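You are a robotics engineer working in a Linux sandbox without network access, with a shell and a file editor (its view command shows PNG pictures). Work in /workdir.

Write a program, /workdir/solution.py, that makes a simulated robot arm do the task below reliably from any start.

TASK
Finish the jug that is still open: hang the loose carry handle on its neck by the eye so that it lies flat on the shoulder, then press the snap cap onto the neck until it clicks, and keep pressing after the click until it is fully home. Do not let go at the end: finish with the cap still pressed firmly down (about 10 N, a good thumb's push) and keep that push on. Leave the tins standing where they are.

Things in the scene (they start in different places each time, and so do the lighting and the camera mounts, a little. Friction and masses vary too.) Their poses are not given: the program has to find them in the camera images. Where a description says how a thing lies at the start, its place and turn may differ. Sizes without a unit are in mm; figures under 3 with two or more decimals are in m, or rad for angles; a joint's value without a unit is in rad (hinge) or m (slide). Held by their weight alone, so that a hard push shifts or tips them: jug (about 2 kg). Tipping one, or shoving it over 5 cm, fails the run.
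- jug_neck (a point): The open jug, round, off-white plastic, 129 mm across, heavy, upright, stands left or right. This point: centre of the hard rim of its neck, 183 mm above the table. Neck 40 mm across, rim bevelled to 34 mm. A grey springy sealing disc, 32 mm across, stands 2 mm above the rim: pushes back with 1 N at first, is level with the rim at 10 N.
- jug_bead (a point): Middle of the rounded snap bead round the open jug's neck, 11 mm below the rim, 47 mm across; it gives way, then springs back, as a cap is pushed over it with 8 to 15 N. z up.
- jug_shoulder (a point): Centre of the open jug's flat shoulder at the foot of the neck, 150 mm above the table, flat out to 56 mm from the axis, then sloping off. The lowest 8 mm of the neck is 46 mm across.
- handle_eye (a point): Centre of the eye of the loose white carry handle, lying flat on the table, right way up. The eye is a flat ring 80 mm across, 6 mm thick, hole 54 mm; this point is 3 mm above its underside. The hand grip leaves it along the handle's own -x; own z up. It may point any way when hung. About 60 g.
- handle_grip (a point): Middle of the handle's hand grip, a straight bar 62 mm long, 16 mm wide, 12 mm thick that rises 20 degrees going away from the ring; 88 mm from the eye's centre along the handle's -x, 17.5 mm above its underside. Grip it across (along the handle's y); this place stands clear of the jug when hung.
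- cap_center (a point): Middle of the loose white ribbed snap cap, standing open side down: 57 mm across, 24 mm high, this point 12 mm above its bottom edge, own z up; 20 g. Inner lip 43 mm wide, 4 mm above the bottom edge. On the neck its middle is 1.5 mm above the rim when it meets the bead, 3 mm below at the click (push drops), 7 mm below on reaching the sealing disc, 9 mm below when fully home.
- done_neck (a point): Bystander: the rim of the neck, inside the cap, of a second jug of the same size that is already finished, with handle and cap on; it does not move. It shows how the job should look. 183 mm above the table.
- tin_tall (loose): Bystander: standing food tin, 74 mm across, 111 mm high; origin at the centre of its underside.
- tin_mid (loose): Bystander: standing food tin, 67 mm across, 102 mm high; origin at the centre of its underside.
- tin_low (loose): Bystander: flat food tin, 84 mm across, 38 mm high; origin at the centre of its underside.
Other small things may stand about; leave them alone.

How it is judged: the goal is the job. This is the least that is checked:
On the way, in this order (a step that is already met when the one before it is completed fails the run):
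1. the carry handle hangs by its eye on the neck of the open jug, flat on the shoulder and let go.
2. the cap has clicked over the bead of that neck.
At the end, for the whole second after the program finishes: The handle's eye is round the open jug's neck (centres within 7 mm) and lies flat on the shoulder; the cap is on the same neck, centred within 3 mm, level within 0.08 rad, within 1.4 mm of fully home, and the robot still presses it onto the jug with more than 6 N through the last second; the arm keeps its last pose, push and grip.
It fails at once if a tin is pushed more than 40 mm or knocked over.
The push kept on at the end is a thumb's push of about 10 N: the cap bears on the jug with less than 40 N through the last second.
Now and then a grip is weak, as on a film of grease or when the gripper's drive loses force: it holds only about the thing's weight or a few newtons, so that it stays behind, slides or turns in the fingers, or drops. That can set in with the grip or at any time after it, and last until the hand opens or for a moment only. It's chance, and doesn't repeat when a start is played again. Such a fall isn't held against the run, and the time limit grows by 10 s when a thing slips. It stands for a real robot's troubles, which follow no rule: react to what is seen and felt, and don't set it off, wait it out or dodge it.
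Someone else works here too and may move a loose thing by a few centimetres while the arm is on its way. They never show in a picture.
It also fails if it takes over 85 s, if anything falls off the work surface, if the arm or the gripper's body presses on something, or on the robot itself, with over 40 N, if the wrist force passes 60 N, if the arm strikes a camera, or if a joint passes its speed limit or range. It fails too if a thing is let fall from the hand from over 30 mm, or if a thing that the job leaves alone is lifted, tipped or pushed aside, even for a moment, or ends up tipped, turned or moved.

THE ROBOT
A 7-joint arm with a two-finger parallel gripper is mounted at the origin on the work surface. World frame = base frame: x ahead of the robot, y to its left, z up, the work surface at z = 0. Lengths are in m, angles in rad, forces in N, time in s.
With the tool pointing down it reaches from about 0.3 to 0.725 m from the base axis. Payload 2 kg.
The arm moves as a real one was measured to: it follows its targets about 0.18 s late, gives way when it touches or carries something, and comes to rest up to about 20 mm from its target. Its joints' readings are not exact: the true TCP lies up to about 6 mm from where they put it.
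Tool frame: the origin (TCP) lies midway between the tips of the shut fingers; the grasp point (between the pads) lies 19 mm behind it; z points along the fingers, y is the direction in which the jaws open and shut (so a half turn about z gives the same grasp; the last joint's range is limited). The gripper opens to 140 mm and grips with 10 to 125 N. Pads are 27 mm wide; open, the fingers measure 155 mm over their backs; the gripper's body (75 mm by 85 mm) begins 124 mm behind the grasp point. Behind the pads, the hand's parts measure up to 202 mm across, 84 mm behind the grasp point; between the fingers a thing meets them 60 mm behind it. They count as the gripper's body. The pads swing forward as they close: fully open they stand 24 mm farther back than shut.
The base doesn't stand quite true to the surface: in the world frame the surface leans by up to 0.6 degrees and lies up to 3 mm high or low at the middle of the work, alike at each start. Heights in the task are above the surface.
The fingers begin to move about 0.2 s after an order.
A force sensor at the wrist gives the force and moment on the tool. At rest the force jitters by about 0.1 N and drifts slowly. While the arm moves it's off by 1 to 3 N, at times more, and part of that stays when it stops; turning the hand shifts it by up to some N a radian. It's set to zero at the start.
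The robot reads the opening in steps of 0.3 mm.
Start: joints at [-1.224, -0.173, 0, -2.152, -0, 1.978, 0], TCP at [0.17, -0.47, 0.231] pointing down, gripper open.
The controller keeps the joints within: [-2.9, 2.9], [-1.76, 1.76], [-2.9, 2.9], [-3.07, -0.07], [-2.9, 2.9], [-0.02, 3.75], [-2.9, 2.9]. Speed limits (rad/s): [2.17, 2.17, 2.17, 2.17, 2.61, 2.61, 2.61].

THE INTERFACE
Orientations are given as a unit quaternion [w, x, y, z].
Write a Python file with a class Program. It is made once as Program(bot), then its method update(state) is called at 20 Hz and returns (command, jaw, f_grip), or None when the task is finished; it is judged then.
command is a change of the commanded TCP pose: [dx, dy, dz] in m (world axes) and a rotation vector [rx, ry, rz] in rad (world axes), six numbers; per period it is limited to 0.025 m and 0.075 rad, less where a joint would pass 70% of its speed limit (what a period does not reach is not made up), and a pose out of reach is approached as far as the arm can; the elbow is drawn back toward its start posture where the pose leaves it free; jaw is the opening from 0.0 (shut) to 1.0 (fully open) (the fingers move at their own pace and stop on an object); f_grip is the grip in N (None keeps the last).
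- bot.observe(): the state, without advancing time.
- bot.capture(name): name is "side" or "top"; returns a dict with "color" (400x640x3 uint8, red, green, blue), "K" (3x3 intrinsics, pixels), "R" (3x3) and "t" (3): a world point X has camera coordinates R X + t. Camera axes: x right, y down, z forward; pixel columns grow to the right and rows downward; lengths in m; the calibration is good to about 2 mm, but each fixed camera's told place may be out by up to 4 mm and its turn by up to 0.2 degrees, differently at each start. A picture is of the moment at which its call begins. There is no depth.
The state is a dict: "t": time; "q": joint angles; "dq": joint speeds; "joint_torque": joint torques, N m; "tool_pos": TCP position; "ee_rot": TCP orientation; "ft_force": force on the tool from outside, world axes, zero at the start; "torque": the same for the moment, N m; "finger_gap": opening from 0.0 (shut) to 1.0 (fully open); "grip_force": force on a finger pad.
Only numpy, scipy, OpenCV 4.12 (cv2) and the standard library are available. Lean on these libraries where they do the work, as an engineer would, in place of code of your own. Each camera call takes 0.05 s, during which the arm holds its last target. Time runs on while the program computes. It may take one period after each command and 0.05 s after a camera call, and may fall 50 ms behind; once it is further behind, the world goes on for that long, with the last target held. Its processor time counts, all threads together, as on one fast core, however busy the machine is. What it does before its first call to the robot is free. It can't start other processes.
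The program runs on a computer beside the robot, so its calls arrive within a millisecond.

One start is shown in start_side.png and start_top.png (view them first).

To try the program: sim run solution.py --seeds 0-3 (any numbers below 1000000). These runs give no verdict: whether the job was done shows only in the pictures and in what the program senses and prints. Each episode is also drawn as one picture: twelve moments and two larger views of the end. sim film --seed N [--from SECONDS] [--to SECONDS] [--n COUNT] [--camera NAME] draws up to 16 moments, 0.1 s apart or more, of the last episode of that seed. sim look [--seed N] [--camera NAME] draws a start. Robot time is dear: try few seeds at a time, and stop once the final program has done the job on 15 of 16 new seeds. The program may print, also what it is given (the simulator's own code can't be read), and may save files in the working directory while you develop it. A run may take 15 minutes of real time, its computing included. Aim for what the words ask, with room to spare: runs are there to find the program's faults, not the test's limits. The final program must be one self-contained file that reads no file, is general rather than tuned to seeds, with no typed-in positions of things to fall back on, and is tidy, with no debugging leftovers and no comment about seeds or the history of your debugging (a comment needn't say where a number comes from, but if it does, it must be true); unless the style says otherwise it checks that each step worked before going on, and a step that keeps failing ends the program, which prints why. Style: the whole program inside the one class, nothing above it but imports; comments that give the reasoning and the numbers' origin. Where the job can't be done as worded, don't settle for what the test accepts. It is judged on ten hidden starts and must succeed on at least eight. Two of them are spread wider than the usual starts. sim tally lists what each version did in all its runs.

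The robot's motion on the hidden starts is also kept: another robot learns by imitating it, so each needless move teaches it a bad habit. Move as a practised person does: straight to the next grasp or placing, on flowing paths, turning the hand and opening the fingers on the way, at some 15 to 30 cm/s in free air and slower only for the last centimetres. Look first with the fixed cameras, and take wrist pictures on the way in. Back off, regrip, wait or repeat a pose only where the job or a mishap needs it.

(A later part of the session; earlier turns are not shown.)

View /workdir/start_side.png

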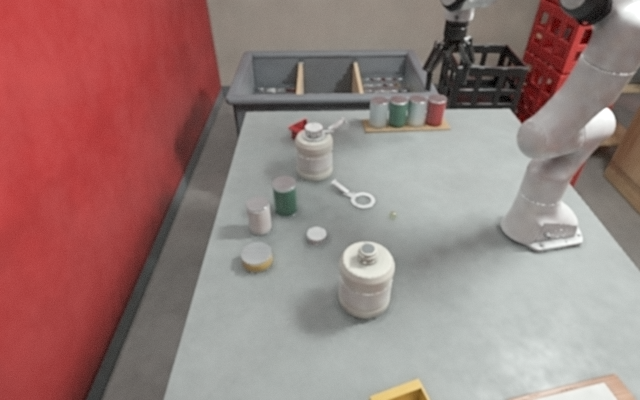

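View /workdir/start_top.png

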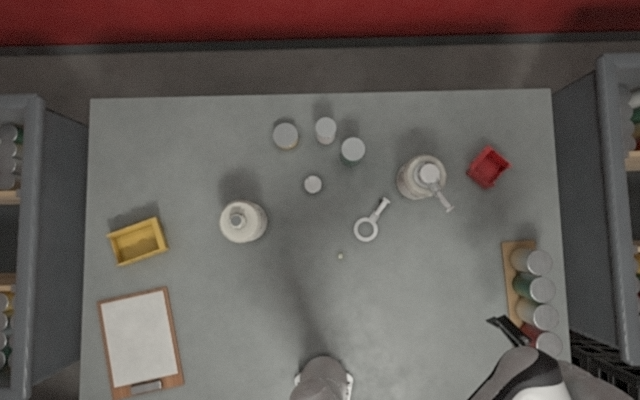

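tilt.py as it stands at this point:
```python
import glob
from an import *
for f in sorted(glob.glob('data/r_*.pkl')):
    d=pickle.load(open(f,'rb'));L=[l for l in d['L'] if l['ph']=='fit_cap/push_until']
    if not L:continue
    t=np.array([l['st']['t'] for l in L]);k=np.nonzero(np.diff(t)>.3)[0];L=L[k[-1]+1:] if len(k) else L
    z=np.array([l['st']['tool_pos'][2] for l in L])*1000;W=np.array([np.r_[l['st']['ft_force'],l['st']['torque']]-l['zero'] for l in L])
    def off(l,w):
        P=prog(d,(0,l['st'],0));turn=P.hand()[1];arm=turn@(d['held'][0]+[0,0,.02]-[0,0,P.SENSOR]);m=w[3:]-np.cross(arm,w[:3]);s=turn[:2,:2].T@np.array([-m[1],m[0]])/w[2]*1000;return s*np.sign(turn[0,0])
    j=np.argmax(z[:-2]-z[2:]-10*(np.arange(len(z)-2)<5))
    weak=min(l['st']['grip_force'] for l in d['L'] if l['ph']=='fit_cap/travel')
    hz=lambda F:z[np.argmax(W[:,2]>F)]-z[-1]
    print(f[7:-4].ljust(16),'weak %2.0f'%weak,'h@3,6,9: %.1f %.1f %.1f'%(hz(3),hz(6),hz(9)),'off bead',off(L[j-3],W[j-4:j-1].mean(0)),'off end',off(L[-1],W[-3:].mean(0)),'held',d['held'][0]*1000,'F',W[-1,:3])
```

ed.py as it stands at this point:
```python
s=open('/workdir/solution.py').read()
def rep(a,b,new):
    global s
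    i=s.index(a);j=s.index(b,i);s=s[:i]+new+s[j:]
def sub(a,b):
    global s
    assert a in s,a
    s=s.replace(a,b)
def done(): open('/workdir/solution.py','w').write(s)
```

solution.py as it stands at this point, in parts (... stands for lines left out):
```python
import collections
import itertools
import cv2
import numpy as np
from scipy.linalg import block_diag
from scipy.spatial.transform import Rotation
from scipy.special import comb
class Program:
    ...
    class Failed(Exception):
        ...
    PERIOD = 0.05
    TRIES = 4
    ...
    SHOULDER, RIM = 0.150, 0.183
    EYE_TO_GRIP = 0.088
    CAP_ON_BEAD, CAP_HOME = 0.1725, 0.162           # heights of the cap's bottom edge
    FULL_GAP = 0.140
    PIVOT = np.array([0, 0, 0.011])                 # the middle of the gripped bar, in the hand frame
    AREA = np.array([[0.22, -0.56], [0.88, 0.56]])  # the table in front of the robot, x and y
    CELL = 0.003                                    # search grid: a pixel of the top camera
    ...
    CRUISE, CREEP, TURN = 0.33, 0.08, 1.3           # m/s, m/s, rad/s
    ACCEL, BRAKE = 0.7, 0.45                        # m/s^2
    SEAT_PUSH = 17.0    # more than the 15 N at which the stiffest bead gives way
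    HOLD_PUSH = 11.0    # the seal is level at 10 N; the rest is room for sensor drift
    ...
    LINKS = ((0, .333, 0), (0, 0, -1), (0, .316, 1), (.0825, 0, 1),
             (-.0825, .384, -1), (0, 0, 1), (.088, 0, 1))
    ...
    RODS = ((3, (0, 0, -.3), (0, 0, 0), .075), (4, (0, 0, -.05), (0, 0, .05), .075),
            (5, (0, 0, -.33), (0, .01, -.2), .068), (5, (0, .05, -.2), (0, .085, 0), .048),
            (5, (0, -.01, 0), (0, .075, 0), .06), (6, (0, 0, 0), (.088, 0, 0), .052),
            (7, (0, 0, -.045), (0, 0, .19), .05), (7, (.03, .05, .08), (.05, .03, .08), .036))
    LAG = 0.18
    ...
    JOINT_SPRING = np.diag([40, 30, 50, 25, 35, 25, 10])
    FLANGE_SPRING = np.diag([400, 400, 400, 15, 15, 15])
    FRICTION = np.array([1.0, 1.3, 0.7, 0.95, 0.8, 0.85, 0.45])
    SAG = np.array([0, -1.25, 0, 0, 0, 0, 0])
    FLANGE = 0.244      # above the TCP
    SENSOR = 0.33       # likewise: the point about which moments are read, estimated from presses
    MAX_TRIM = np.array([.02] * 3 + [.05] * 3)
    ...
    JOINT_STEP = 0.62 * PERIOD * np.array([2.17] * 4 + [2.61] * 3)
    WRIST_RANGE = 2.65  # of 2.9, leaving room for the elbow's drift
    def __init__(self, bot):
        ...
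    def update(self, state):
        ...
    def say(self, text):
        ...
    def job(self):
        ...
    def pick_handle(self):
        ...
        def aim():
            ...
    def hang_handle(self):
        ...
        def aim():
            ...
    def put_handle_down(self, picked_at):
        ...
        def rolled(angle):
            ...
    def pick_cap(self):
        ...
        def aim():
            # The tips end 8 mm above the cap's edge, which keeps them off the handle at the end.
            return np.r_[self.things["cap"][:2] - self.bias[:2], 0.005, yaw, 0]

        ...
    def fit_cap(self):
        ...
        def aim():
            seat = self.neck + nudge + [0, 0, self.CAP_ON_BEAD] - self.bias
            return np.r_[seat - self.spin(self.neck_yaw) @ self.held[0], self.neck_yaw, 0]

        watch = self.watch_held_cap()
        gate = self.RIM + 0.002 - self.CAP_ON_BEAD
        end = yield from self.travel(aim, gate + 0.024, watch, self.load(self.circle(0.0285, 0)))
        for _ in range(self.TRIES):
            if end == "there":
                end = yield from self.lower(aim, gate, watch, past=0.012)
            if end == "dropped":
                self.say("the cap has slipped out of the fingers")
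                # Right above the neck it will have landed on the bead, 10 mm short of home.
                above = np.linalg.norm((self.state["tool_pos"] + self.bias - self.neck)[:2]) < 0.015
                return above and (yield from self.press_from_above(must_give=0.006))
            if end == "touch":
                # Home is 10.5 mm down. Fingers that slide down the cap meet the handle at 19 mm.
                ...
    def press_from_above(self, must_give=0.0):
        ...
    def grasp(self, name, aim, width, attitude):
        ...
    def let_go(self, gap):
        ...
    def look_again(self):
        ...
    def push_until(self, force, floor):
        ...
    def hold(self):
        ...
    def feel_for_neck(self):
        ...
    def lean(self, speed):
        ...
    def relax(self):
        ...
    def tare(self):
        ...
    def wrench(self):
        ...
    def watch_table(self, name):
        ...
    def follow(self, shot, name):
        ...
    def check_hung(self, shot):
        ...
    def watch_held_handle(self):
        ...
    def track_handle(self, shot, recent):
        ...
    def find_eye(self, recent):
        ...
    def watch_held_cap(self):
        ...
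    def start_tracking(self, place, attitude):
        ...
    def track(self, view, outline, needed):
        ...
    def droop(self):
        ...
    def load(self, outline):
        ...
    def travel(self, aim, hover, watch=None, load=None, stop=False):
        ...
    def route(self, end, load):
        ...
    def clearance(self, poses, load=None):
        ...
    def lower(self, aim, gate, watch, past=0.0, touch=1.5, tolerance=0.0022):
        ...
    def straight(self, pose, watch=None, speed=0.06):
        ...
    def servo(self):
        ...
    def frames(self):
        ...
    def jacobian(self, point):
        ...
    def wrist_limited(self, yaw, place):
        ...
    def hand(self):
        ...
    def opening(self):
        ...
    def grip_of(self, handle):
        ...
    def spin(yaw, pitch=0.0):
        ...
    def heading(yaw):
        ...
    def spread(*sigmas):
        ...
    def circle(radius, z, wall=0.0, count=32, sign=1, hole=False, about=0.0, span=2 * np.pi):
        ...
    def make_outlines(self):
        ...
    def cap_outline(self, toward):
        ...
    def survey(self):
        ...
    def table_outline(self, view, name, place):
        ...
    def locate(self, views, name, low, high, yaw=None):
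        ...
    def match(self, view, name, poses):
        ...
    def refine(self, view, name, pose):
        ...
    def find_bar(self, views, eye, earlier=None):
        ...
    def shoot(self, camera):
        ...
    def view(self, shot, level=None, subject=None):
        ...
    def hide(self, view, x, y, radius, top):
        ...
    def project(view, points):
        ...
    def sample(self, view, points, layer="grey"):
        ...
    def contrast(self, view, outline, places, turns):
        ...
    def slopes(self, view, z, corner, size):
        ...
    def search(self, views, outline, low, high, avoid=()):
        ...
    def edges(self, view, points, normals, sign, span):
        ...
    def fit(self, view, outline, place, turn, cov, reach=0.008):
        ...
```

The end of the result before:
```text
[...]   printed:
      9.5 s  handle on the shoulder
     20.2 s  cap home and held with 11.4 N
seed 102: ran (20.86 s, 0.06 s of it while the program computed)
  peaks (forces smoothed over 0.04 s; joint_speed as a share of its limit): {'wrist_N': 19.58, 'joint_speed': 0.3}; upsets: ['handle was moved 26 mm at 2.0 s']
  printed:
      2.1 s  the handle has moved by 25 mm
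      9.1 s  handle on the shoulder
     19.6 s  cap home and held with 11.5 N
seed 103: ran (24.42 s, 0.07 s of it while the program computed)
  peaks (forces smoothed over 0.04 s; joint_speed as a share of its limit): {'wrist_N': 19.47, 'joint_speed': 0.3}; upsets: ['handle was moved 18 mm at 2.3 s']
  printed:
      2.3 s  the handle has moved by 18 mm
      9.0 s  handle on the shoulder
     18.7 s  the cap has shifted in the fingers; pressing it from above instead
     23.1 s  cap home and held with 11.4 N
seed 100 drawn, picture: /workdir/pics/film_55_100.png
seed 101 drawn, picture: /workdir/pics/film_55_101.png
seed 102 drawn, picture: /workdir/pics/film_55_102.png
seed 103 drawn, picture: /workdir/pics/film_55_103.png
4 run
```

```bash
cd /workdir && sim film --seed 103 --from 13 --to 19 --n 16 --camera side; python3 mkdev.py; sim run dev.py --seeds 103 | tee o1.txt; K=$(grep -o "log .*" o1.txt | cut -c5-); python3 tilt.py | grep -- $K;  python3 an.py $K 16.5 19 1 | sed -E 's/ e \[.*trim \[[^]]*\]//' | cut -c1-150
```

View /workdir/pics/film_55_103.png

```text
picture: /workdir/pics/part_5_103.png
seed 103: ran (20.72 s, 0.07 s of it while the program computed)
  peaks (forces smoothed over 0.04 s; joint_speed as a share of its limit): {'wrist_N': 18.17, 'joint_speed': 0.3}; upsets: ['handle was moved 18 mm at 2.3 s']
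  printed:
      2.3 s  the handle has moved by 18 mm
      8.9 s  handle on the shoulder
     19.3 s  cap home and held with 11.5 N
    log 467_-228
seed 103 drawn, picture: /workdir/pics/film_56_103.png
1 run
467_-228         weak 61 h@3,6,9: 10.4 10.1 9.7 off bead [-17.6   3.7] off end [-19.7   7. ] held [ 1.3 -0.  -3.2] F [-3.1  1.8 17.5]
16.52 fit_cap/lower p [ 470.2 -238.3  199.7] ref-p [  0.3  -1.2 -10.8] F [0.  0.  0.1] g 54 61
16.57 fit_cap/lower p [ 470.4 -238.4  196.6] ref-p [  0.   -1.1 -10.1] F [ 0.1 -0.2 -0.2] g 54 61
16.62 fit_cap/lower p [ 470.5 -238.5  193.4] ref-p [-0.1 -1.  -9. ] F [ 0.2  0.5 -0.5] g 54 61
16.67 fit_cap/lower p [ 470.6 -238.5  190.4] ref-p [-0.1 -1.  -7.9] F [-0.2  0.7 -0.7] g 54 61
16.72 fit_cap/lower p [ 470.5 -238.6  187.5] ref-p [-0.1 -0.9 -6.9] F [ 0.3  0.3 -0.9] g 54 61
16.77 fit_cap/lower p [ 470.5 -238.6  185. ] ref-p [-0.1 -0.9 -6. ] F [ 0.5 -0.1 -0.9] g 54 61
16.82 fit_cap/lower p [ 470.5 -238.6  182.8] ref-p [-0.1 -0.9 -5.3] F [ 0.3  0.1 -0.7] g 54 61
16.87 fit_cap/lower p [ 470.5 -238.6  180.9] ref-p [-0.1 -0.9 -4.8] F [-0.6  0.5 -0.7] g 54 61
16.92 fit_cap/lower p [ 470.5 -238.6  179.3] ref-p [-0.1 -0.9 -4.4] F [-0.3  0.3 -0.7] g 54 61
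16.97 fit_cap/lower p [ 470.5 -238.6  177.9] ref-p [-0.1 -0.9 -4.1] F [-0.3  0.3 -0.7] g 54 61
17.02 fit_cap/push_until p [ 470.8 -238.9  176.8] ref-p [-0.4 -0.6 -4.3] F [-0.3  0.   1.8] g 54 61
17.07 fit_cap/push_until p [ 471.1 -239.1  176.6] ref-p [-0.7 -0.3 -5.3] F [-0.8  0.7  2.3] g 54 61
17.12 fit_cap/push_until p [ 471.1 -239.1  176.6] ref-p [-0.8 -0.3 -6.6] F [-0.7  0.6  2.4] g 54 61
17.17 fit_cap/push_until p [ 471.1 -239.1  176.6] ref-p [-0.9 -0.3 -7.8] F [-0.9  0.7  3.7] g 54 61
17.22 fit_cap/push_until p [ 471.2 -239.1  176.5] ref-p [-1.  -0.2 -9. ] F [-1.1  0.8  4.6] g 54 61
17.27 fit_cap/push_until p [ 471.2 -239.1  176.4] ref-p [ -1.2  -0.1 -10.1] F [-1.3  0.8  5.3] g 54 61
17.32 fit_cap/push_until p [ 471.3 -239.1  176.3] ref-p [ -1.4   0.  -11.3] F [-1.4  1.1  6.2] g 54 62
17.37 fit_cap/push_until p [ 471.4 -239.1  176.2] ref-p [ -1.6   0.1 -12.4] F [-1.7  1.1  7.3] g 54 62
17.42 fit_cap/push_until p [ 471.5 -239.2  176.1] ref-p [ -1.8   0.2 -13.6] F [-1.9  1.3  7.9] g 54 62
17.47 fit_cap/push_until p [ 471.5 -239.2  175.9] ref-p [ -1.9   0.3 -14.7] F [-2.1  1.3  8.7] g 54 62
17.52 fit_cap/push_until p [ 471.5 -239.2  175.8] ref-p [ -2.2   0.4 -15.8] F [-2.2  1.7  9.6] g 54 62
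17.57 fit_cap/push_until p [ 471.6 -239.2  175.6] ref-p [ -2.4   0.6 -16.9] F [-2.5  1.5 10.4] g 54 62
17.62 fit_cap/push_until p [ 471.6 -239.2  175.5] ref-p [ -2.6   0.7 -17.9] F [-2.8  1.8 11.2] g 54 62
17.67 fit_cap/push_until p [ 471.6 -239.2  175.2] ref-p [ -2.9   0.8 -19. ] F [-2.9  1.9 11.7] g 54 62
17.72 fit_cap/push_until p [ 471.6 -239.1  174.9] ref-p [ -3.1   0.9 -19.9] F [-2.9  2.  12.3] g 54 62
17.77 fit_cap/push_until p [ 471.6 -239.1  174.6] ref-p [ -3.3   1.1 -20.8] F [-3.   1.9 12.4] g 54 62
17.82 fit_cap/push_until p [ 471.5 -239.1  173.9] ref-p [ -3.4   1.1 -21.4] F [-2.8  1.6 11.2] g 54 62
17.87 fit_cap/push_until p [ 471.3 -239.   172.6] ref-p [ -3.3   1.2 -21.3] F [-1.4  1.4  5.5] g 54 61
17.92 fit_cap/push_until p [ 471.  -238.8  169.3] ref-p [ -2.9   1.  -19.3] F [ 1.1  1.  -1.2] g 54 61
17.97 fit_cap/push_until p [ 471.4 -238.9  166.2] ref-p [ -3.7   1.4 -17.5] F [-6.3  3.4 10.7] g 54 62
18.02 fit_cap/push_until p [ 472.1 -239.3  166.8] ref-p [ -4.5   1.8 -19.3] F [-0.9  0.8  8.5] g 54 62
18.07 fit_cap/push_until p [ 472.1 -239.3  166.3] ref-p [ -4.6   2.  -20. ] F [-2.   1.5 14.1] g 54 62
18.12 fit_cap/push_until p [ 472.1 -239.3  166.3] ref-p [ -4.8   2.1 -21.3] F [-2.   1.3 12.1] g 54 62
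18.17 fit_cap/push_until p [ 472.1 -239.3  166.2] ref-p [ -5.    2.2 -22.5] F [-2.3  1.4 13.6] g 54 62
18.22 fit_cap/push_until p [ 472.1 -239.3  166.2] ref-p [ -5.2   2.3 -23.5] F [-2.5  1.6 14.6] g 54 62
18.27 fit_cap/push_until p [ 472.2 -239.3  166.2] ref-p [ -5.4   2.4 -24.5] F [-3.   1.7 15.2] g 54 62
18.32 fit_cap/push_until p [ 472.1 -239.3  166.2] ref-p [ -5.6   2.6 -25.2] F [-3.1  1.9 16.1] g 54 62
18.37 fit_cap/push_until p [ 472.1 -239.3  166.1] ref-p [ -5.8   2.7 -25.7] F [-3.1  2.  16.7] g 54 62
18.42 fit_cap/push_until p [ 472.1 -239.3  166.1] ref-p [ -6.1   2.8 -26.2] F [-3.2  1.9 17. ] g 54 62
18.47 fit_cap/push_until p [ 472.1 -239.3  166.1] ref-p [ -6.3   3.  -26.6] F [-3.2  1.9 17.4] g 54 62
18.52 fit_cap/push_until p [ 472.1 -239.3  166.1] ref-p [ -6.6   3.1 -27. ] F [-3.1  1.8 17.5] g 54 62
18.57 fit_cap/hold p [ 472.1 -239.3  166.1] ref-p [ -6.8   3.2 -25.5] F [-3.1  1.6 17.6] g 54 62
18.62 fit_cap/hold p [ 472.1 -239.3  166.1] ref-p [ -7.    3.4 -24. ] F [-3.1  1.7 17.8] g 54 62
18.67 fit_cap/hold p [ 472.1 -239.3  166.2] ref-p [ -7.2   3.5 -22.5] F [-2.6  1.7 16.6] g 54 62
18.72 fit_cap/hold p [ 472.2 -239.3  166.2] ref-p [ -7.4   3.6 -21.3] F [-2.2  1.3 15.1] g 54 62
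18.77 fit_cap/hold p [ 472.2 -239.3  166.3] ref-p [ -7.6   3.7 -20.4] F [-1.7  1.1 14.2] g 54 62
18.82 fit_cap/hold p [ 472.2 -239.3  166.3] ref-p [ -7.7   3.7 -19.6] F [-1.9  1.  13.6] g 54 62
18.87 fit_cap/hold p [ 472.2 -239.3  166.3] ref-p [ -7.8   3.8 -18.9] F [-1.7  1.1 13.4] g 54 62
18.92 fit_cap/hold p [ 472.2 -239.3  166.3] ref-p [ -7.9   3.9 -18.3] F [-1.6  1.1 13.2] g 54 62
18.97 fit_cap/hold p [ 472.2 -239.3  166.3] ref-p [ -8.1   4.  -17.7] F [-1.5  1.  13. ] g 54 62
```

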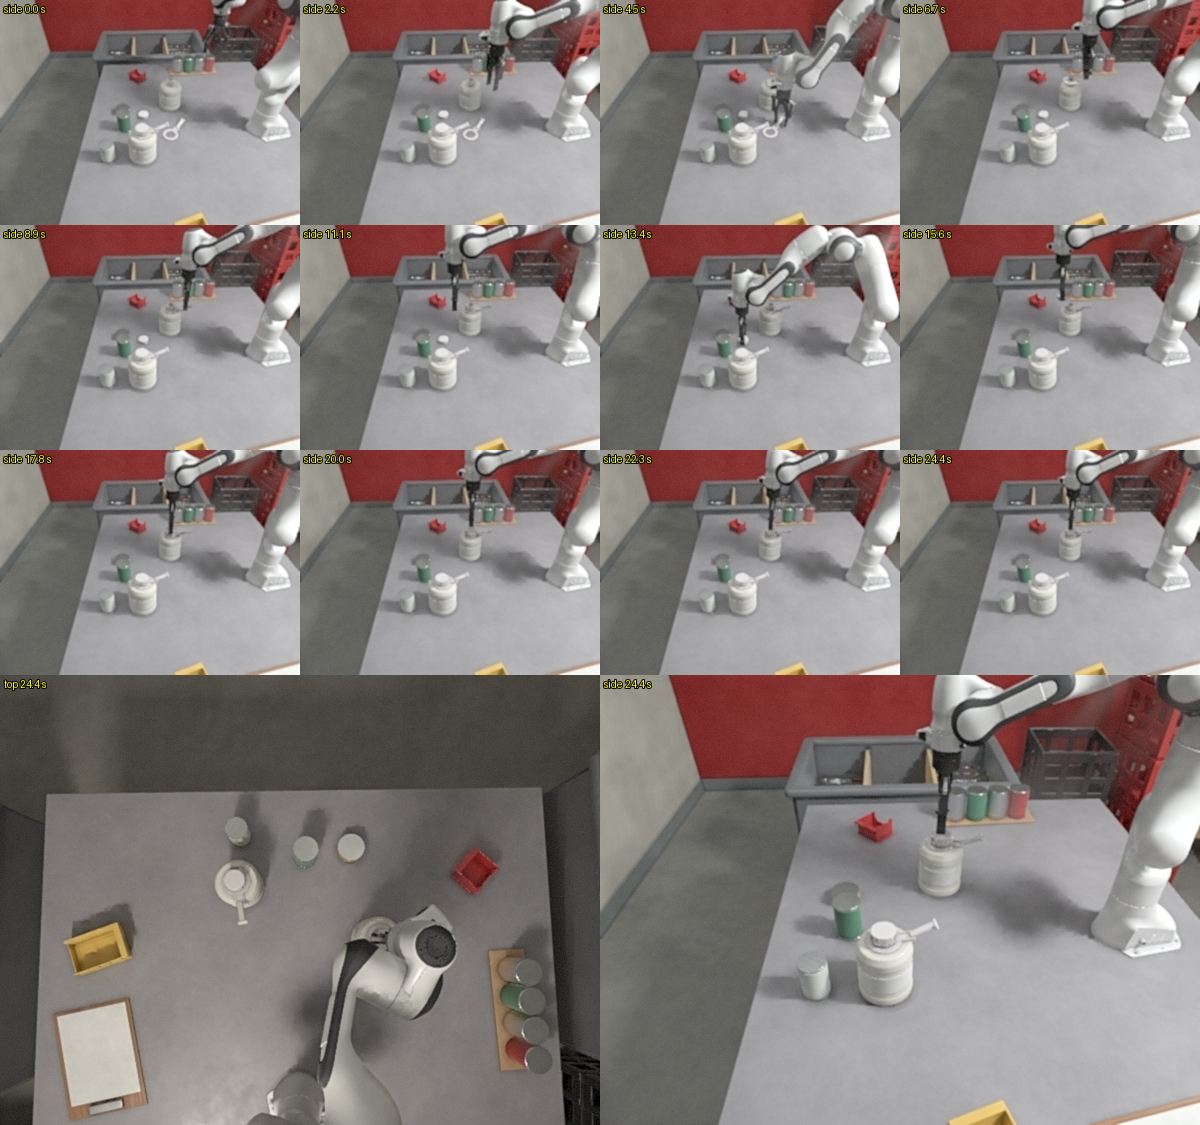

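```bash
cd /workdir && sed -n 310,545p solution.py
```

```text
                return False
            # That was the table: leave room for the pads to swing forward.
            yield from self.straight(self.ref + [0, 0, 0.004, 0, 0])
        self.gap = 0.0
        for _ in range(30):
            yield
            if self.state["grip_force"] > 0.6 * self.squeeze or self.opening() < width / 2:
                break
        # The pads give by up to 4 mm under the grip.
        if not -0.007 < self.opening() - width < 0.003:
            self.say(f"missed the {name}: the jaws closed to {self.opening() * 1000:.0f} mm")
            yield from self.let_go(width + 0.035)
            return False
        self.start_tracking(self.things[name][:3], attitude)
        return True

    def let_go(self, gap):
        free = min(gap, self.opening() + 0.015) - 0.002
        self.gap = gap
        if self.touching:
            self.relax()
        for _ in range(20):
            if self.opening() < free:
                yield

    def look_again(self):
        """After a mishap find the thing that is due, drawing back only as far as that needs."""
        self.gap = max(self.gap, 0.056)
        for bearing in (None, np.arctan2(self.ref[1], self.ref[0]), -1.0, 1.0):
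            if bearing is None:
                # Clear of the table; meanwhile a fallen thing comes to rest.
                pose = self.ref.copy()
                pose[2] = max(pose[2] + 0.04, 0.10)
                yield from self.straight(pose, speed=0.1)
            else:
                spot = 0.38 * self.heading(bearing)
                pose = np.r_[spot[:2], 0.26, self.wrist_limited(self.ref[3], spot), 0]
                yield from self.travel(lambda: pose, 0.0, stop=True)
            shots = [self.shoot(camera) for camera in ("top", "side")]
            self.hung_seen = False
            for shot in shots:
                self.check_hung(shot)
            name = "cap" if self.hung_seen else "handle"
            # It may lie anywhere, so all that stands on the table is masked as if in front of it.
            views = [self.view(shot, "table", np.array([0.5, -3, 0])) for shot in shots]
            for view in views:
                pose = self.locate([view], name, *self.AREA)[0]
                plain = 1.0
                if name == "handle":
                    # The ring looks the same at any yaw, so the bar has to show as well.
                    pose[3], plain = self.find_bar(views, pose[:3])
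                pose = self.refine(view, name, pose)
                match, visible = np.sum([self.match(each, name, [pose]) for each in views], axis=(0, 2))
                if (visible > 0.8 and match > 0.7 * visible and plain > 0.75
                        and 0.28 < np.hypot(*pose[:2]) < 0.8):
                    self.things[name] = pose
                    self.hung = self.hung if self.hung_seen else None
                    return
        raise self.Failed(f"the {name} is not to be seen lying flat within reach")

    # ------------------------------------------------------------------ feeling

    def push_until(self, force, floor):
        """Lean on until `force` is borne without giving way, but not below the height `floor`.

        Returns whether it is borne, and how far the hand has come since a click (0 without one).
        """
        pushes, heights, crest = [], [], None
        for _ in range(160):
            pushes.append(self.wrench()[2])
            heights.append(self.state["tool_pos"][2])
            if heights[-1] < floor:
                break
            # At the click the loaded arm jumps ahead faster than it is being driven.
            jumped = len(heights) > 6 and heights[-3] - heights[-1] > 0.0033 and min(pushes[-7:-4]) > 5
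            if jumped and (crest is None or heights[-5] < crest - 0.004):
                crest = heights[-5]
            if len(heights) > 2 and min(pushes[-3:]) > force and np.ptp(heights[-3:]) < 0.001:
                return True, 0.0 if crest is None else crest - heights[-1]
            # The arm is a spring of about 0.6 N/mm: 25 mm/s raises the push by 15 N/s.
            self.lean(np.clip(0.005 * (force + 2 - pushes[-1]), 0, 0.025))
            yield
        return False, 0.0

    def hold(self):
        """Ease off to the push that is to stay on. False if the hand sinks meanwhile."""
        seated, steady = self.state["tool_pos"][2], 0
        for _ in range(100):
            lack = self.HOLD_PUSH - self.wrench()[2]
            steady = steady + 1 if abs(lack) < 1.0 else 0
            if self.state["tool_pos"][2] < seated - 0.0015:
                break
            if steady > 3:
                self.say(f"cap home and held with {self.wrench()[2]:.1f} N")
                return True
            self.lean(np.clip(0.006 * lack, -0.03, 0.025))
            yield
        return False

    def feel_for_neck(self):
        """The direction of the neck from the held thing: the side on which that rests on it."""
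        for _ in range(self.wrenches.maxlen):
            yield
        wrench = np.mean(self.wrenches, axis=0) - self.zero
        arm = self.hand()[1] @ (self.held[0] - [0, 0, self.SENSOR])
        moment = wrench[3:] - np.cross(arm, wrench[:3])
        side = np.array([-moment[1], moment[0]]) / max(wrench[2], 1.0)
        self.relax()
        return side / max(np.linalg.norm(side), 0.01)

    def lean(self, speed):
        """Press further down while giving way sideways, so that the neck can centre the load."""
        self.ref[:2] += 0.0015 * self.PERIOD * np.clip(self.wrench()[:2], -5, 5)
        self.ref[2] -= speed * self.PERIOD

    def relax(self):
        """Take the push off by putting the target where the hand is."""
        self.ref[:3] = self.midway[:3] = self.expected[:3] = self.state["tool_pos"]
        self.touching = False

    def tare(self):
        self.zero = np.mean(self.wrenches, axis=0)

    def wrench(self):
        return self.wrenches[-1] - self.zero

    # ------------------------------------------------------------------ watching on the way
    # A watcher is a generator that is stepped once per period and yields a mishap or None.
    # A picture holds the arm for a period, so it takes one only every third step.

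    def watch_table(self, name):
        """Follow a thing on the table, which someone may shift while the hand is on its way."""
        start = self.state["tool_pos"]
        for camera in itertools.cycle(("top", "side")):
            yield from (None, None, None)
            if self.state["tool_pos"][2] > 0.03:
                shot = self.shoot(camera)
                # Once the hand is well away from the hung handle, see that it has stayed on.
                if name == "cap" and np.linalg.norm(self.state["tool_pos"] - start) > 0.08:
                    self.check_hung(shot)
                self.follow(shot, name)

    def follow(self, shot, name):
        old = self.things[name]
        view = self.view(shot, "table", old[:3])
        new = self.locate([view], name, old[:2] - 0.06, old[:2] + 0.06, old[3])[0]
        (was, now), (was_visible, visible) = self.match(view, name, [old, new])
        # What is in view must match well; a mostly hidden match counts only if the old place
        # is seen to be empty.
        vacated = was_visible > 0.25 and was < 0.25 * was_visible
        if now > max(0.78 * visible, was + 0.2) and now > (0.22 if vacated else 0.7):
            self.things[name] = new = self.refine(view, name, new)
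            self.say(f"the {name} has moved by {np.linalg.norm(new[:2] - old[:2]) * 1000:.0f} mm")

    def check_hung(self, shot):
        """Note the handle as hung if its grip sticks out from the neck as it does when flat."""
        if not self.hung_seen:
            eye = self.neck + [0, 0, self.SHOULDER]
            yaw, score = self.find_bar([self.view(shot, "neck", eye)], eye)
            if score > 0.75:
                self.hung, self.hung_seen = np.r_[eye, yaw], True

    def watch_held_handle(self):
        """Keep track of the eye in the hand, and notice when the handle turns or drops."""
        recent = collections.deque(maxlen=2)
        for camera in itertools.cycle(("top", "side")):
            for _ in range(3):
                yield "dropped" if self.opening() < 0.006 else "turned" if self.droop() > 0.45 else None
            self.track_handle(self.shoot(camera), recent)

    def track_handle(self, shot, recent):
        position, turn = self.hand()
        view = self.view(shot, "neck", position + turn @ self.held[0])
        recent.append((view, position, turn))
        # The bias changes along the way, and the handle may creep round between the pads.
        creep = np.r_[0, 0, 0, np.cross([0, 1, 0], self.held[0] - self.PIVOT), 0, 1, 0]
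        self.cov += self.spread(.0007, .0007, .0005, *[0] * 6) + np.outer(creep, creep) * 0.006 ** 2
        if not self.track(view, self.ring_outline, 0.7):
            if len(recent) == 2:
                self.find_eye(recent)
            self.track(view, self.ring_outline, 0.3)

    def find_eye(self, recent):
        """Has the eye swung down, or is the bar gripped elsewhere? It takes both cameras to tell."""
        place, attitude = self.held
        swings = self.spin(0, np.sign(attitude[1, 1]) * (np.linspace(0, 1.7, 35) - self.droop()))
        slides = np.outer(np.linspace(-0.03, 0.03, 21), attitude[:, 0])
        places = np.r_[[place], self.PIVOT + swings @ (place - self.PIVOT), place + slides]
        attitudes = np.r_[[attitude], swings @ attitude, [attitude] * len(slides)]
        scores = np.array([self.contrast(view, self.ring_outline, position + self.bias + places @ turn.T,
                                         turn @ attitudes)[0] for view, position, turn in recent])
        above_table = self.state["tool_pos"][2] + places[:, 2] > -0.01
        best = np.argmax(scores.sum(0) * above_table)
        gains, shift = scores[:, best] - scores[:, 0], np.linalg.norm(places[best] - place)
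        # Shifts of up to a centimetre are left to the filter.
        if shift > 0.011 and gains.sum() > 0.35 and gains.min() > -0.05 and scores[:, best].max() > 0.45:
            self.held = places[best], attitudes[best]
            self.cov += self.spread(0, 0, 0, .004, 0, .004, 0, .05, 0)
            self.say(f"the eye has shifted {shift * 1000:.0f} mm in the hand, droop {self.droop():.2f} rad")

    def watch_held_cap(self):
        """Measure where the cap sits along the pads; the arm hides it from the top camera."""
        while True:
            for _ in range(3):
                yield "dropped" if self.opening() < 0.045 else None
            position, turn = self.hand()
            toward = turn.T @ (self.side_eye - position)
            # Only when seen along the jaws do both its flanks show beside the finger, and close
            # above the neck it is white on white.
            apart = np.linalg.norm(position - self.neck - [0, 0, self.RIM])
            if abs(toward[0]) < 0.4 * abs(toward[1]) and apart > 0.035:
                self.cov += self.spread(0, 0, 0, .001, 0, .001, 0, .005, 0)
                self.track(self.view(self.shoot("side"), "neck", position), self.cap_outline(toward), 0.3)

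    def start_tracking(self, place, attitude):
        """The pads centre a thing across the jaws; along them it stays where it was seen."""
        position, turn = self.hand()
        along = np.diag([1, 0, 1]) @ turn.T
        self.held = along @ (place - position - self.bias), attitude
        link = np.r_[np.eye(3), -along, np.zeros((3, 3))]
        self.cov = link @ self.cov[:3, :3] @ link.T
        self.cov += self.spread(0, 0, 0, .0025, .0005, .0025, .005, .02, .005)

    def track(self, view, outline, needed):
        """Kalman update from one picture, if the share `needed` of the held thing's outline fits."""
        position, turn = self.hand()
        place, attitude = position + self.bias + turn @ self.held[0], turn @ self.held[1]
        to_world = np.c_[np.eye(6, 3), block_diag(turn, turn)]
        before = to_world @ self.cov @ to_world.T
        reach = np.clip(0.003 + 3 * np.sqrt(before[:3, :3].max()), 0.008, 0.013)
        seen, seen_attitude, after, share = self.fit(view, outline, place, attitude, before, reach)
        if share > needed:
            gain = self.cov @ to_world.T @ np.linalg.inv(before)
            step = gain @ np.r_[seen - place, Rotation.from_matrix(seen_attitude @ attitude.T).as_rotvec()]
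            self.cov += gain @ (after - before) @ gain.T
            self.bias += step[:3]
```

```bash
cd /workdir && python3 - <<'E'
from ed import *
sub("# The tips end 8 mm above the cap's edge, which keeps them off the handle at the end.","# Tips that stay above the cap's bottom edge keep off the handle when it is home.")
sub('''        self.gap = 0.0
        for _ in range(30):
            yield
            if self.state["grip_force"] > 0.6 * self.squeeze or self.opening() < width / 2:
                break
''','''        self.gap, met = 0.0, 0
        for _ in range(30):
            yield
            met += self.state["grip_force"] > 1.0
            if self.state["grip_force"] > 0.6 * self.squeeze or met > 4 or self.opening() < width / 2:
                break
''')
sub("meet the handle at 19 mm.","meet the handle near 19 mm.")
done()
E
sim run solution.py --seeds 104-109 | grep -v drawn
```

```text
seed 104: ran (24.06 s, 0.06 s of it while the program computed)
  peaks (forces smoothed over 0.04 s; joint_speed as a share of its limit): {'wrist_N': 17.76, 'joint_speed': 0.47}
  printed:
     10.8 s  handle on the shoulder
     22.8 s  cap home and held with 11.6 N
seed 105: ran (22.09 s, 0.09 s of it while the program computed)
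  peaks (forces smoothed over 0.04 s; joint_speed as a share of its limit): {'wrist_N': 17.88, 'joint_speed': 0.56}; upsets: ['handle was moved 29 mm at 2.8 s']
  printed:
      2.9 s  the handle has moved by 29 mm
     10.4 s  handle on the shoulder
     20.8 s  cap home and held with 11.3 N
seed 106: ran (23.27 s, 0.07 s of it while the program computed)
  peaks (forces smoothed over 0.04 s; joint_speed as a share of its limit): {'wrist_N': 18.65, 'joint_speed': 0.39}
  printed:
     11.3 s  handle on the shoulder
     22.0 s  cap home and held with 11.4 N
seed 107: ran (23.97 s, 0.07 s of it while the program computed)
  peaks (forces smoothed over 0.04 s; joint_speed as a share of its limit): {'wrist_N': 18.66, 'joint_speed': 0.41}
  printed:
     11.3 s  handle on the shoulder
     22.7 s  cap home and held with 11.1 N
seed 108: ran (23.56 s, 0.06 s of it while the program computed)
  peaks (forces smoothed over 0.04 s; joint_speed as a share of its limit): {'wrist_N': 18.53, 'joint_speed': 0.3}; upsets: ['handle was moved 27 mm at 3.3 s']
  printed:
      3.3 s  the handle has moved by 28 mm
     10.4 s  handle on the shoulder
     22.3 s  cap home and held with 11.6 N
seed 109: ran (21.9 s, 0.05 s of it while the program computed)
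  peaks (forces smoothed over 0.04 s; joint_speed as a share of its limit): {'wrist_N': 20.45, 'joint_speed': 0.46}
  printed:
     10.6 s  handle on the shoulder
     20.6 s  cap home and held with 11.4 N
6 run
```

```bash
cd /workdir && sim run solution.py --seeds 110-114 | grep -v drawn; sim run solution.py --seeds 115-119 | grep -v drawn; sim tally | tail -8
```

```text
seed 110: ran (22.03 s, 0.08 s of it while the program computed)
  peaks (forces smoothed over 0.04 s; joint_speed as a share of its limit): {'wrist_N': 19.4, 'joint_speed': 0.55}
  printed:
     10.4 s  handle on the shoulder
     20.7 s  cap home and held with 11.3 N
seed 111: ran (22.62 s, 0.12 s of it while the program computed)
  peaks (forces smoothed over 0.04 s; joint_speed as a share of its limit): {'wrist_N': 17.35, 'joint_speed': 0.48}
  printed:
     11.0 s  handle on the shoulder
     21.3 s  cap home and held with 11.6 N
seed 112: ran (23.4 s, 0.15 s of it while the program computed)
  peaks (forces smoothed over 0.04 s; joint_speed as a share of its limit): {'wrist_N': 17.82, 'joint_speed': 0.54}
  printed:
     11.4 s  handle on the shoulder
     22.1 s  cap home and held with 11.4 N
seed 113: ran (22.31 s, 0.06 s of it while the program computed)
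  peaks (forces smoothed over 0.04 s; joint_speed as a share of its limit): {'wrist_N': 18.12, 'joint_speed': 0.28}
  printed:
     10.4 s  handle on the shoulder
     21.0 s  cap home and held with 11.2 N
seed 114: ran (24.47 s, 0.07 s of it while the program computed)
  peaks (forces smoothed over 0.04 s; joint_speed as a share of its limit): {'wrist_N': 17.29, 'joint_speed': 0.37}
  printed:
     11.6 s  handle on the shoulder
     23.2 s  cap home and held with 11.4 N
5 run
seed 115: ran (21.45 s)
  peaks (forces smoothed over 0.04 s; joint_speed as a share of its limit): {'wrist_N': 17.67, 'joint_speed': 0.43}
  printed:
      8.7 s  handle on the shoulder
     20.1 s  cap home and held with 11.5 N
seed 116: ran (22.42 s, 0.07 s of it while the program computed)
  peaks (forces smoothed over 0.04 s; joint_speed as a share of its limit): {'wrist_N': 19.7, 'joint_speed': 0.3}
  printed:
     10.4 s  handle on the shoulder
     21.1 s  cap home and held with 11.3 N
seed 117: ran (22.16 s, 0.06 s of it while the program computed)
  peaks (forces smoothed over 0.04 s; joint_speed as a share of its limit): {'wrist_N': 17.72, 'joint_speed': 0.55}; upsets: ['handle was moved 29 mm at 3.1 s']
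  printed:
      3.1 s  the handle has moved by 30 mm
     10.3 s  handle on the shoulder
     20.9 s  cap home and held with 11.3 N
seed 118: ran (22.96 s, 0.06 s of it while the program computed)
  peaks (forces smoothed over 0.04 s; joint_speed as a share of its limit): {'wrist_N': 18.81, 'joint_speed': 0.37}; upsets: ['handle was moved 15 mm at 2.9 s']
  printed:
      2.9 s  the handle has moved by 15 mm
     10.6 s  handle on the shoulder
     21.7 s  cap home and held with 11.7 N
seed 119: ran (21.3 s)
  peaks (forces smoothed over 0.04 s; joint_speed as a share of its limit): {'wrist_N': 17.88, 'joint_speed': 0.36}; upsets: ['handle was moved 27 mm at 2.2 s']
  printed:
      2.2 s  the handle has moved by 28 mm
      9.2 s  handle on the shoulder
     20.0 s  cap home and held with 11.4 N
5 run
version 13, dev_swing.py: 1 runs, on seeds 25; peak wrist force 19 N, highest fall 0 mm, largest shift of a thing to be left alone 0 mm
version 14, dev_ndrop.py: 1 runs, on seeds 27; peak wrist force 30 N, highest fall 40 mm, largest shift of a thing to be left alone 0 mm
version 15, dev_swing.py: 1 runs, on seeds 28; peak wrist force 18 N, highest fall 0 mm, largest shift of a thing to be left alone 0 mm
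version 16, dev_ndrop.py: 1 runs, on seeds 27; peak wrist force 19 N, highest fall 33 mm, largest shift of a thing to be left alone 0 mm
version 17, dev_swing.py: 1 runs, on seeds 28; peak wrist force 18 N, highest fall 1 mm, largest shift of a thing to be left alone 0 mm
version 18, solution.py: 4 runs, on seeds 100-103; peak wrist force 20 N, highest fall 0 mm, largest shift of a thing to be left alone 0 mm
version 19, dev.py: 1 runs, on seeds 103; peak wrist force 18 N, highest fall 0 mm, largest shift of a thing to be left alone 0 mm
version 20, solution.py as it stands: 16 runs, on seeds 104-119; peak wrist force 20 N, highest fall 0 mm, largest shift of a thing to be left alone 0 mm
```

```bash
cd /workdir && python3 - <<'E'
import cv2,glob,numpy as np
o=[]
for s in range(104,120):
    f=sorted(glob.glob(f'pics/film_*_{s}.png'))[-1];im=cv2.imread(f)[675:,600:]
    c=cv2.resize(im[90:420,190:480],None,fx=1.55,fy=1.55,interpolation=cv2.INTER_CUBIC);cv2.putText(c,str(s),(4,20),0,.7,(0,255,255),2);o.append(c)
cv2.imwrite('a.png',np.vstack([np.hstack(o[i:i+4]) for i in range(0,16,4)]))
E
head -9 solution.py; wc -l solution.py
```

View /workdir/a.png

```text
import collections
import itertools

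import cv2
import numpy as np
from scipy.linalg import block_diag
from scipy.spatial.transform import Rotation
from scipy.special import comb

1028 solution.py
```

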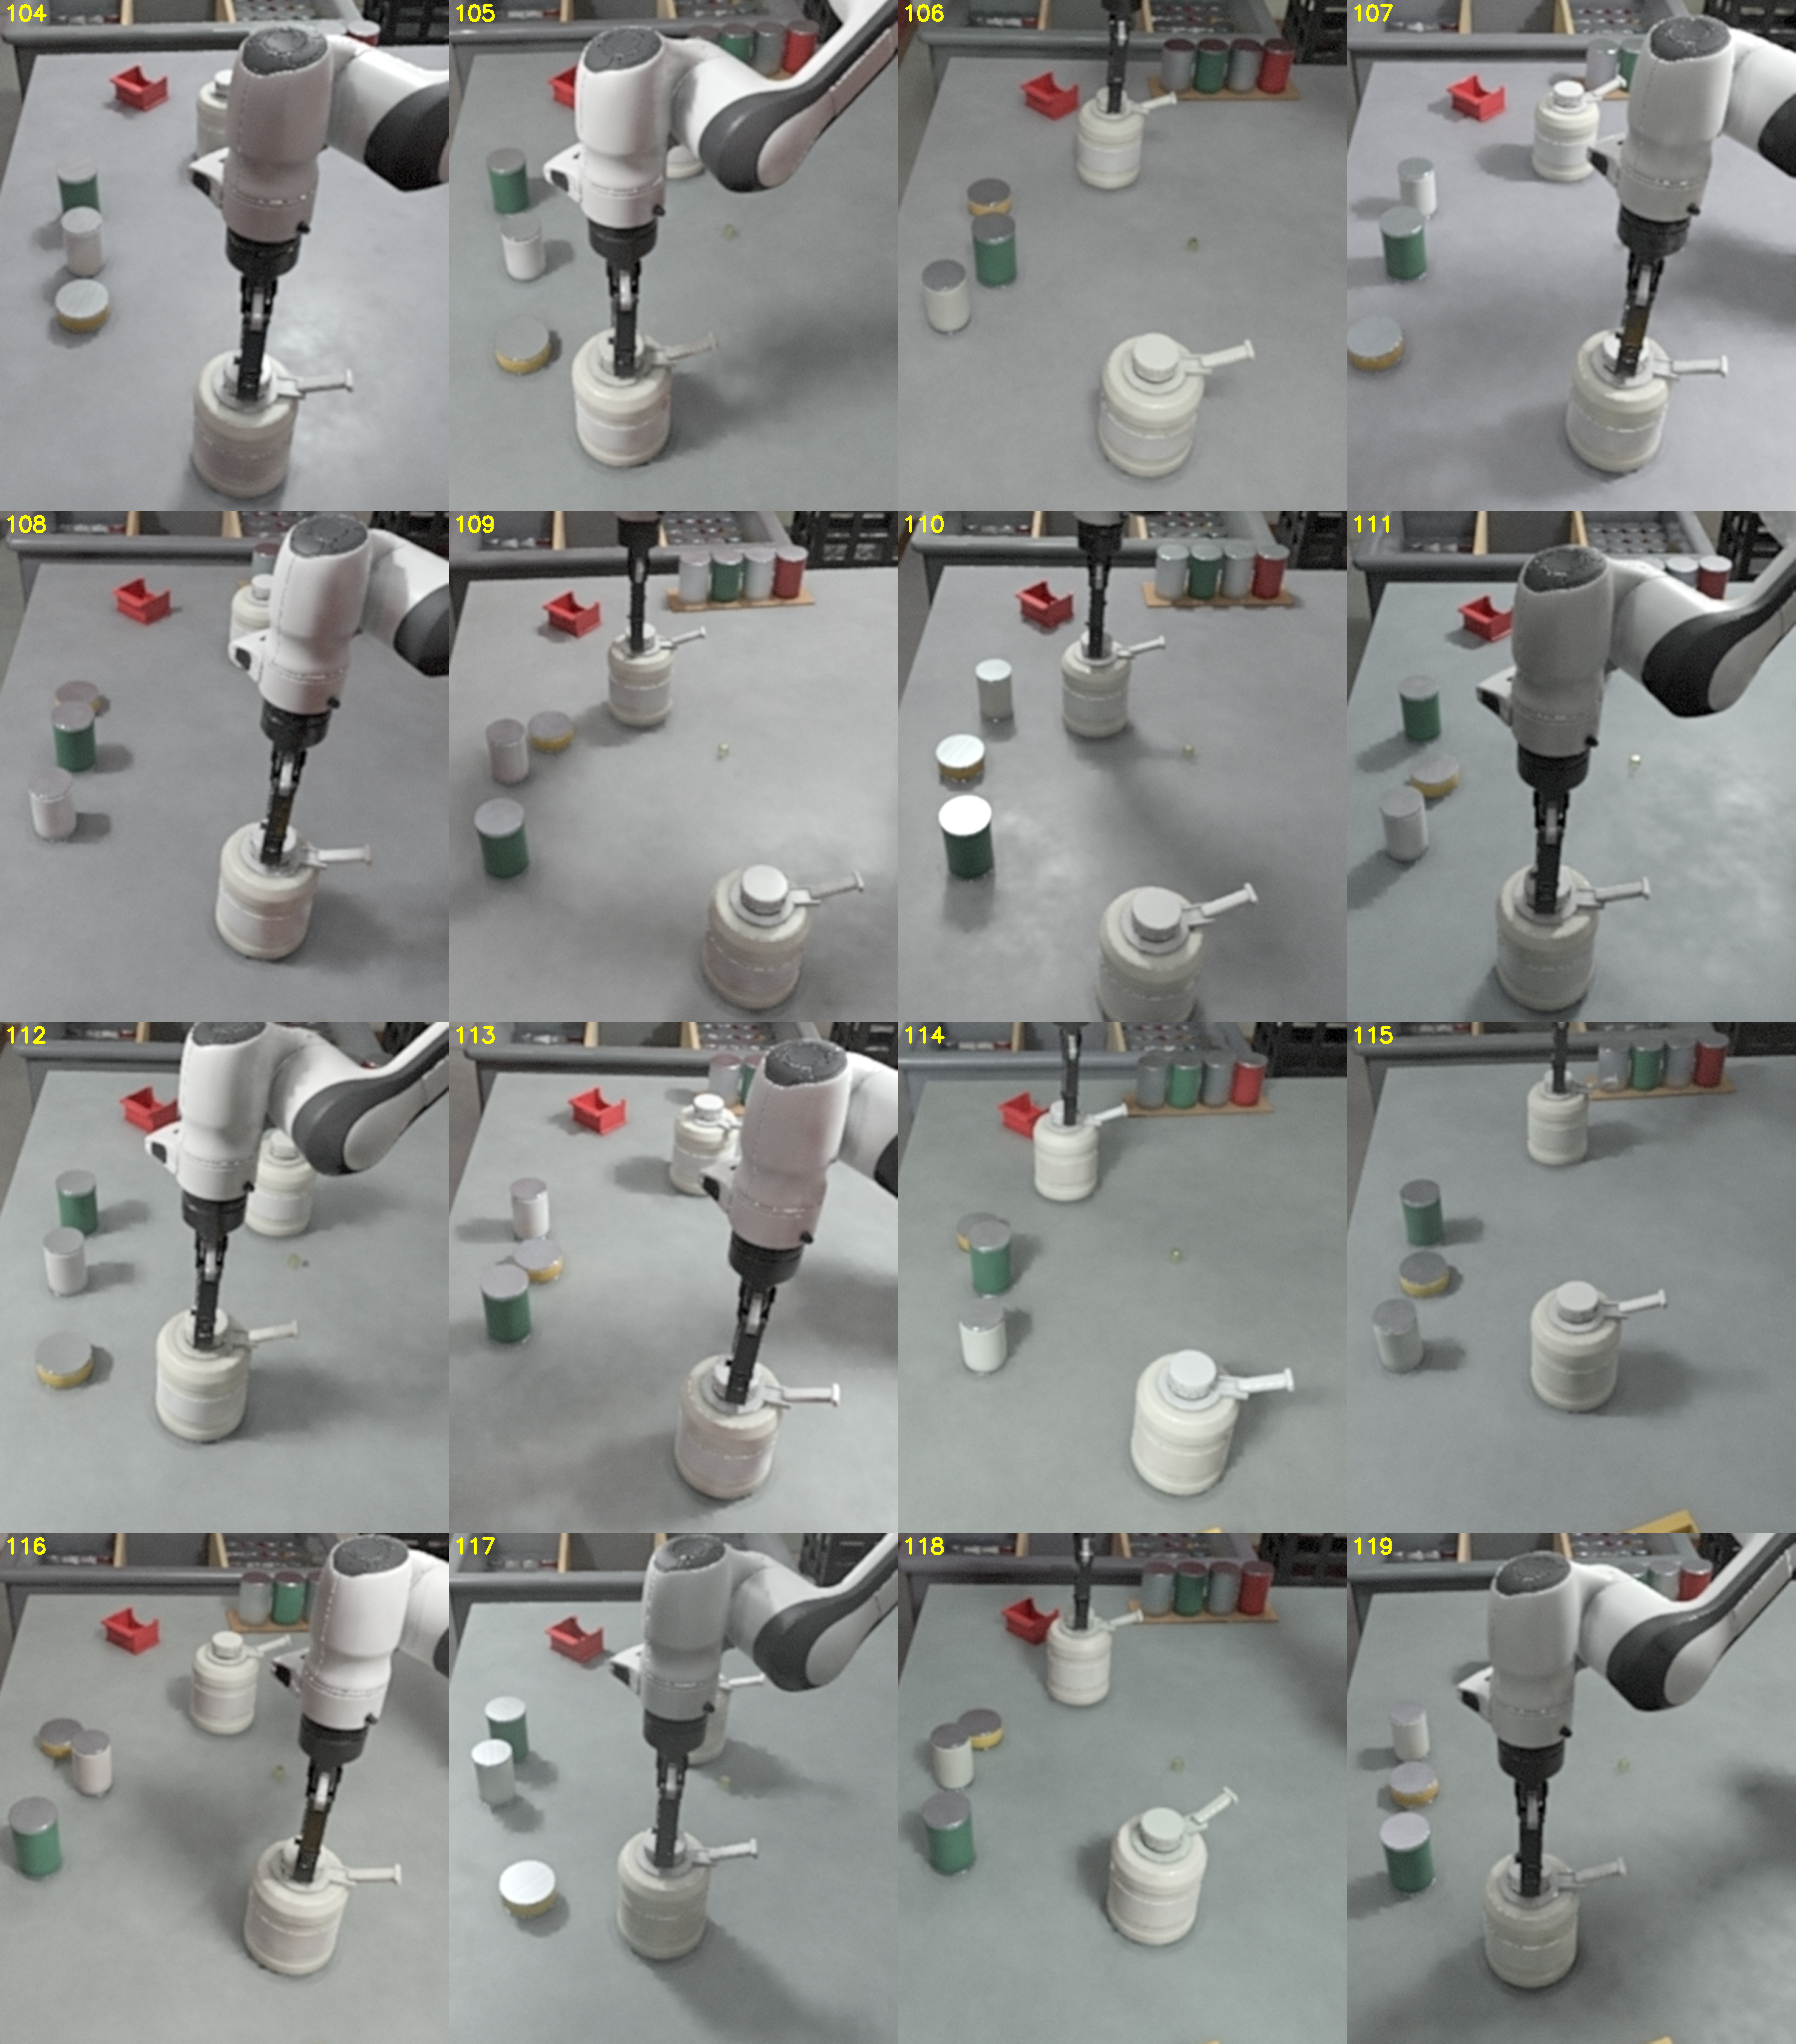

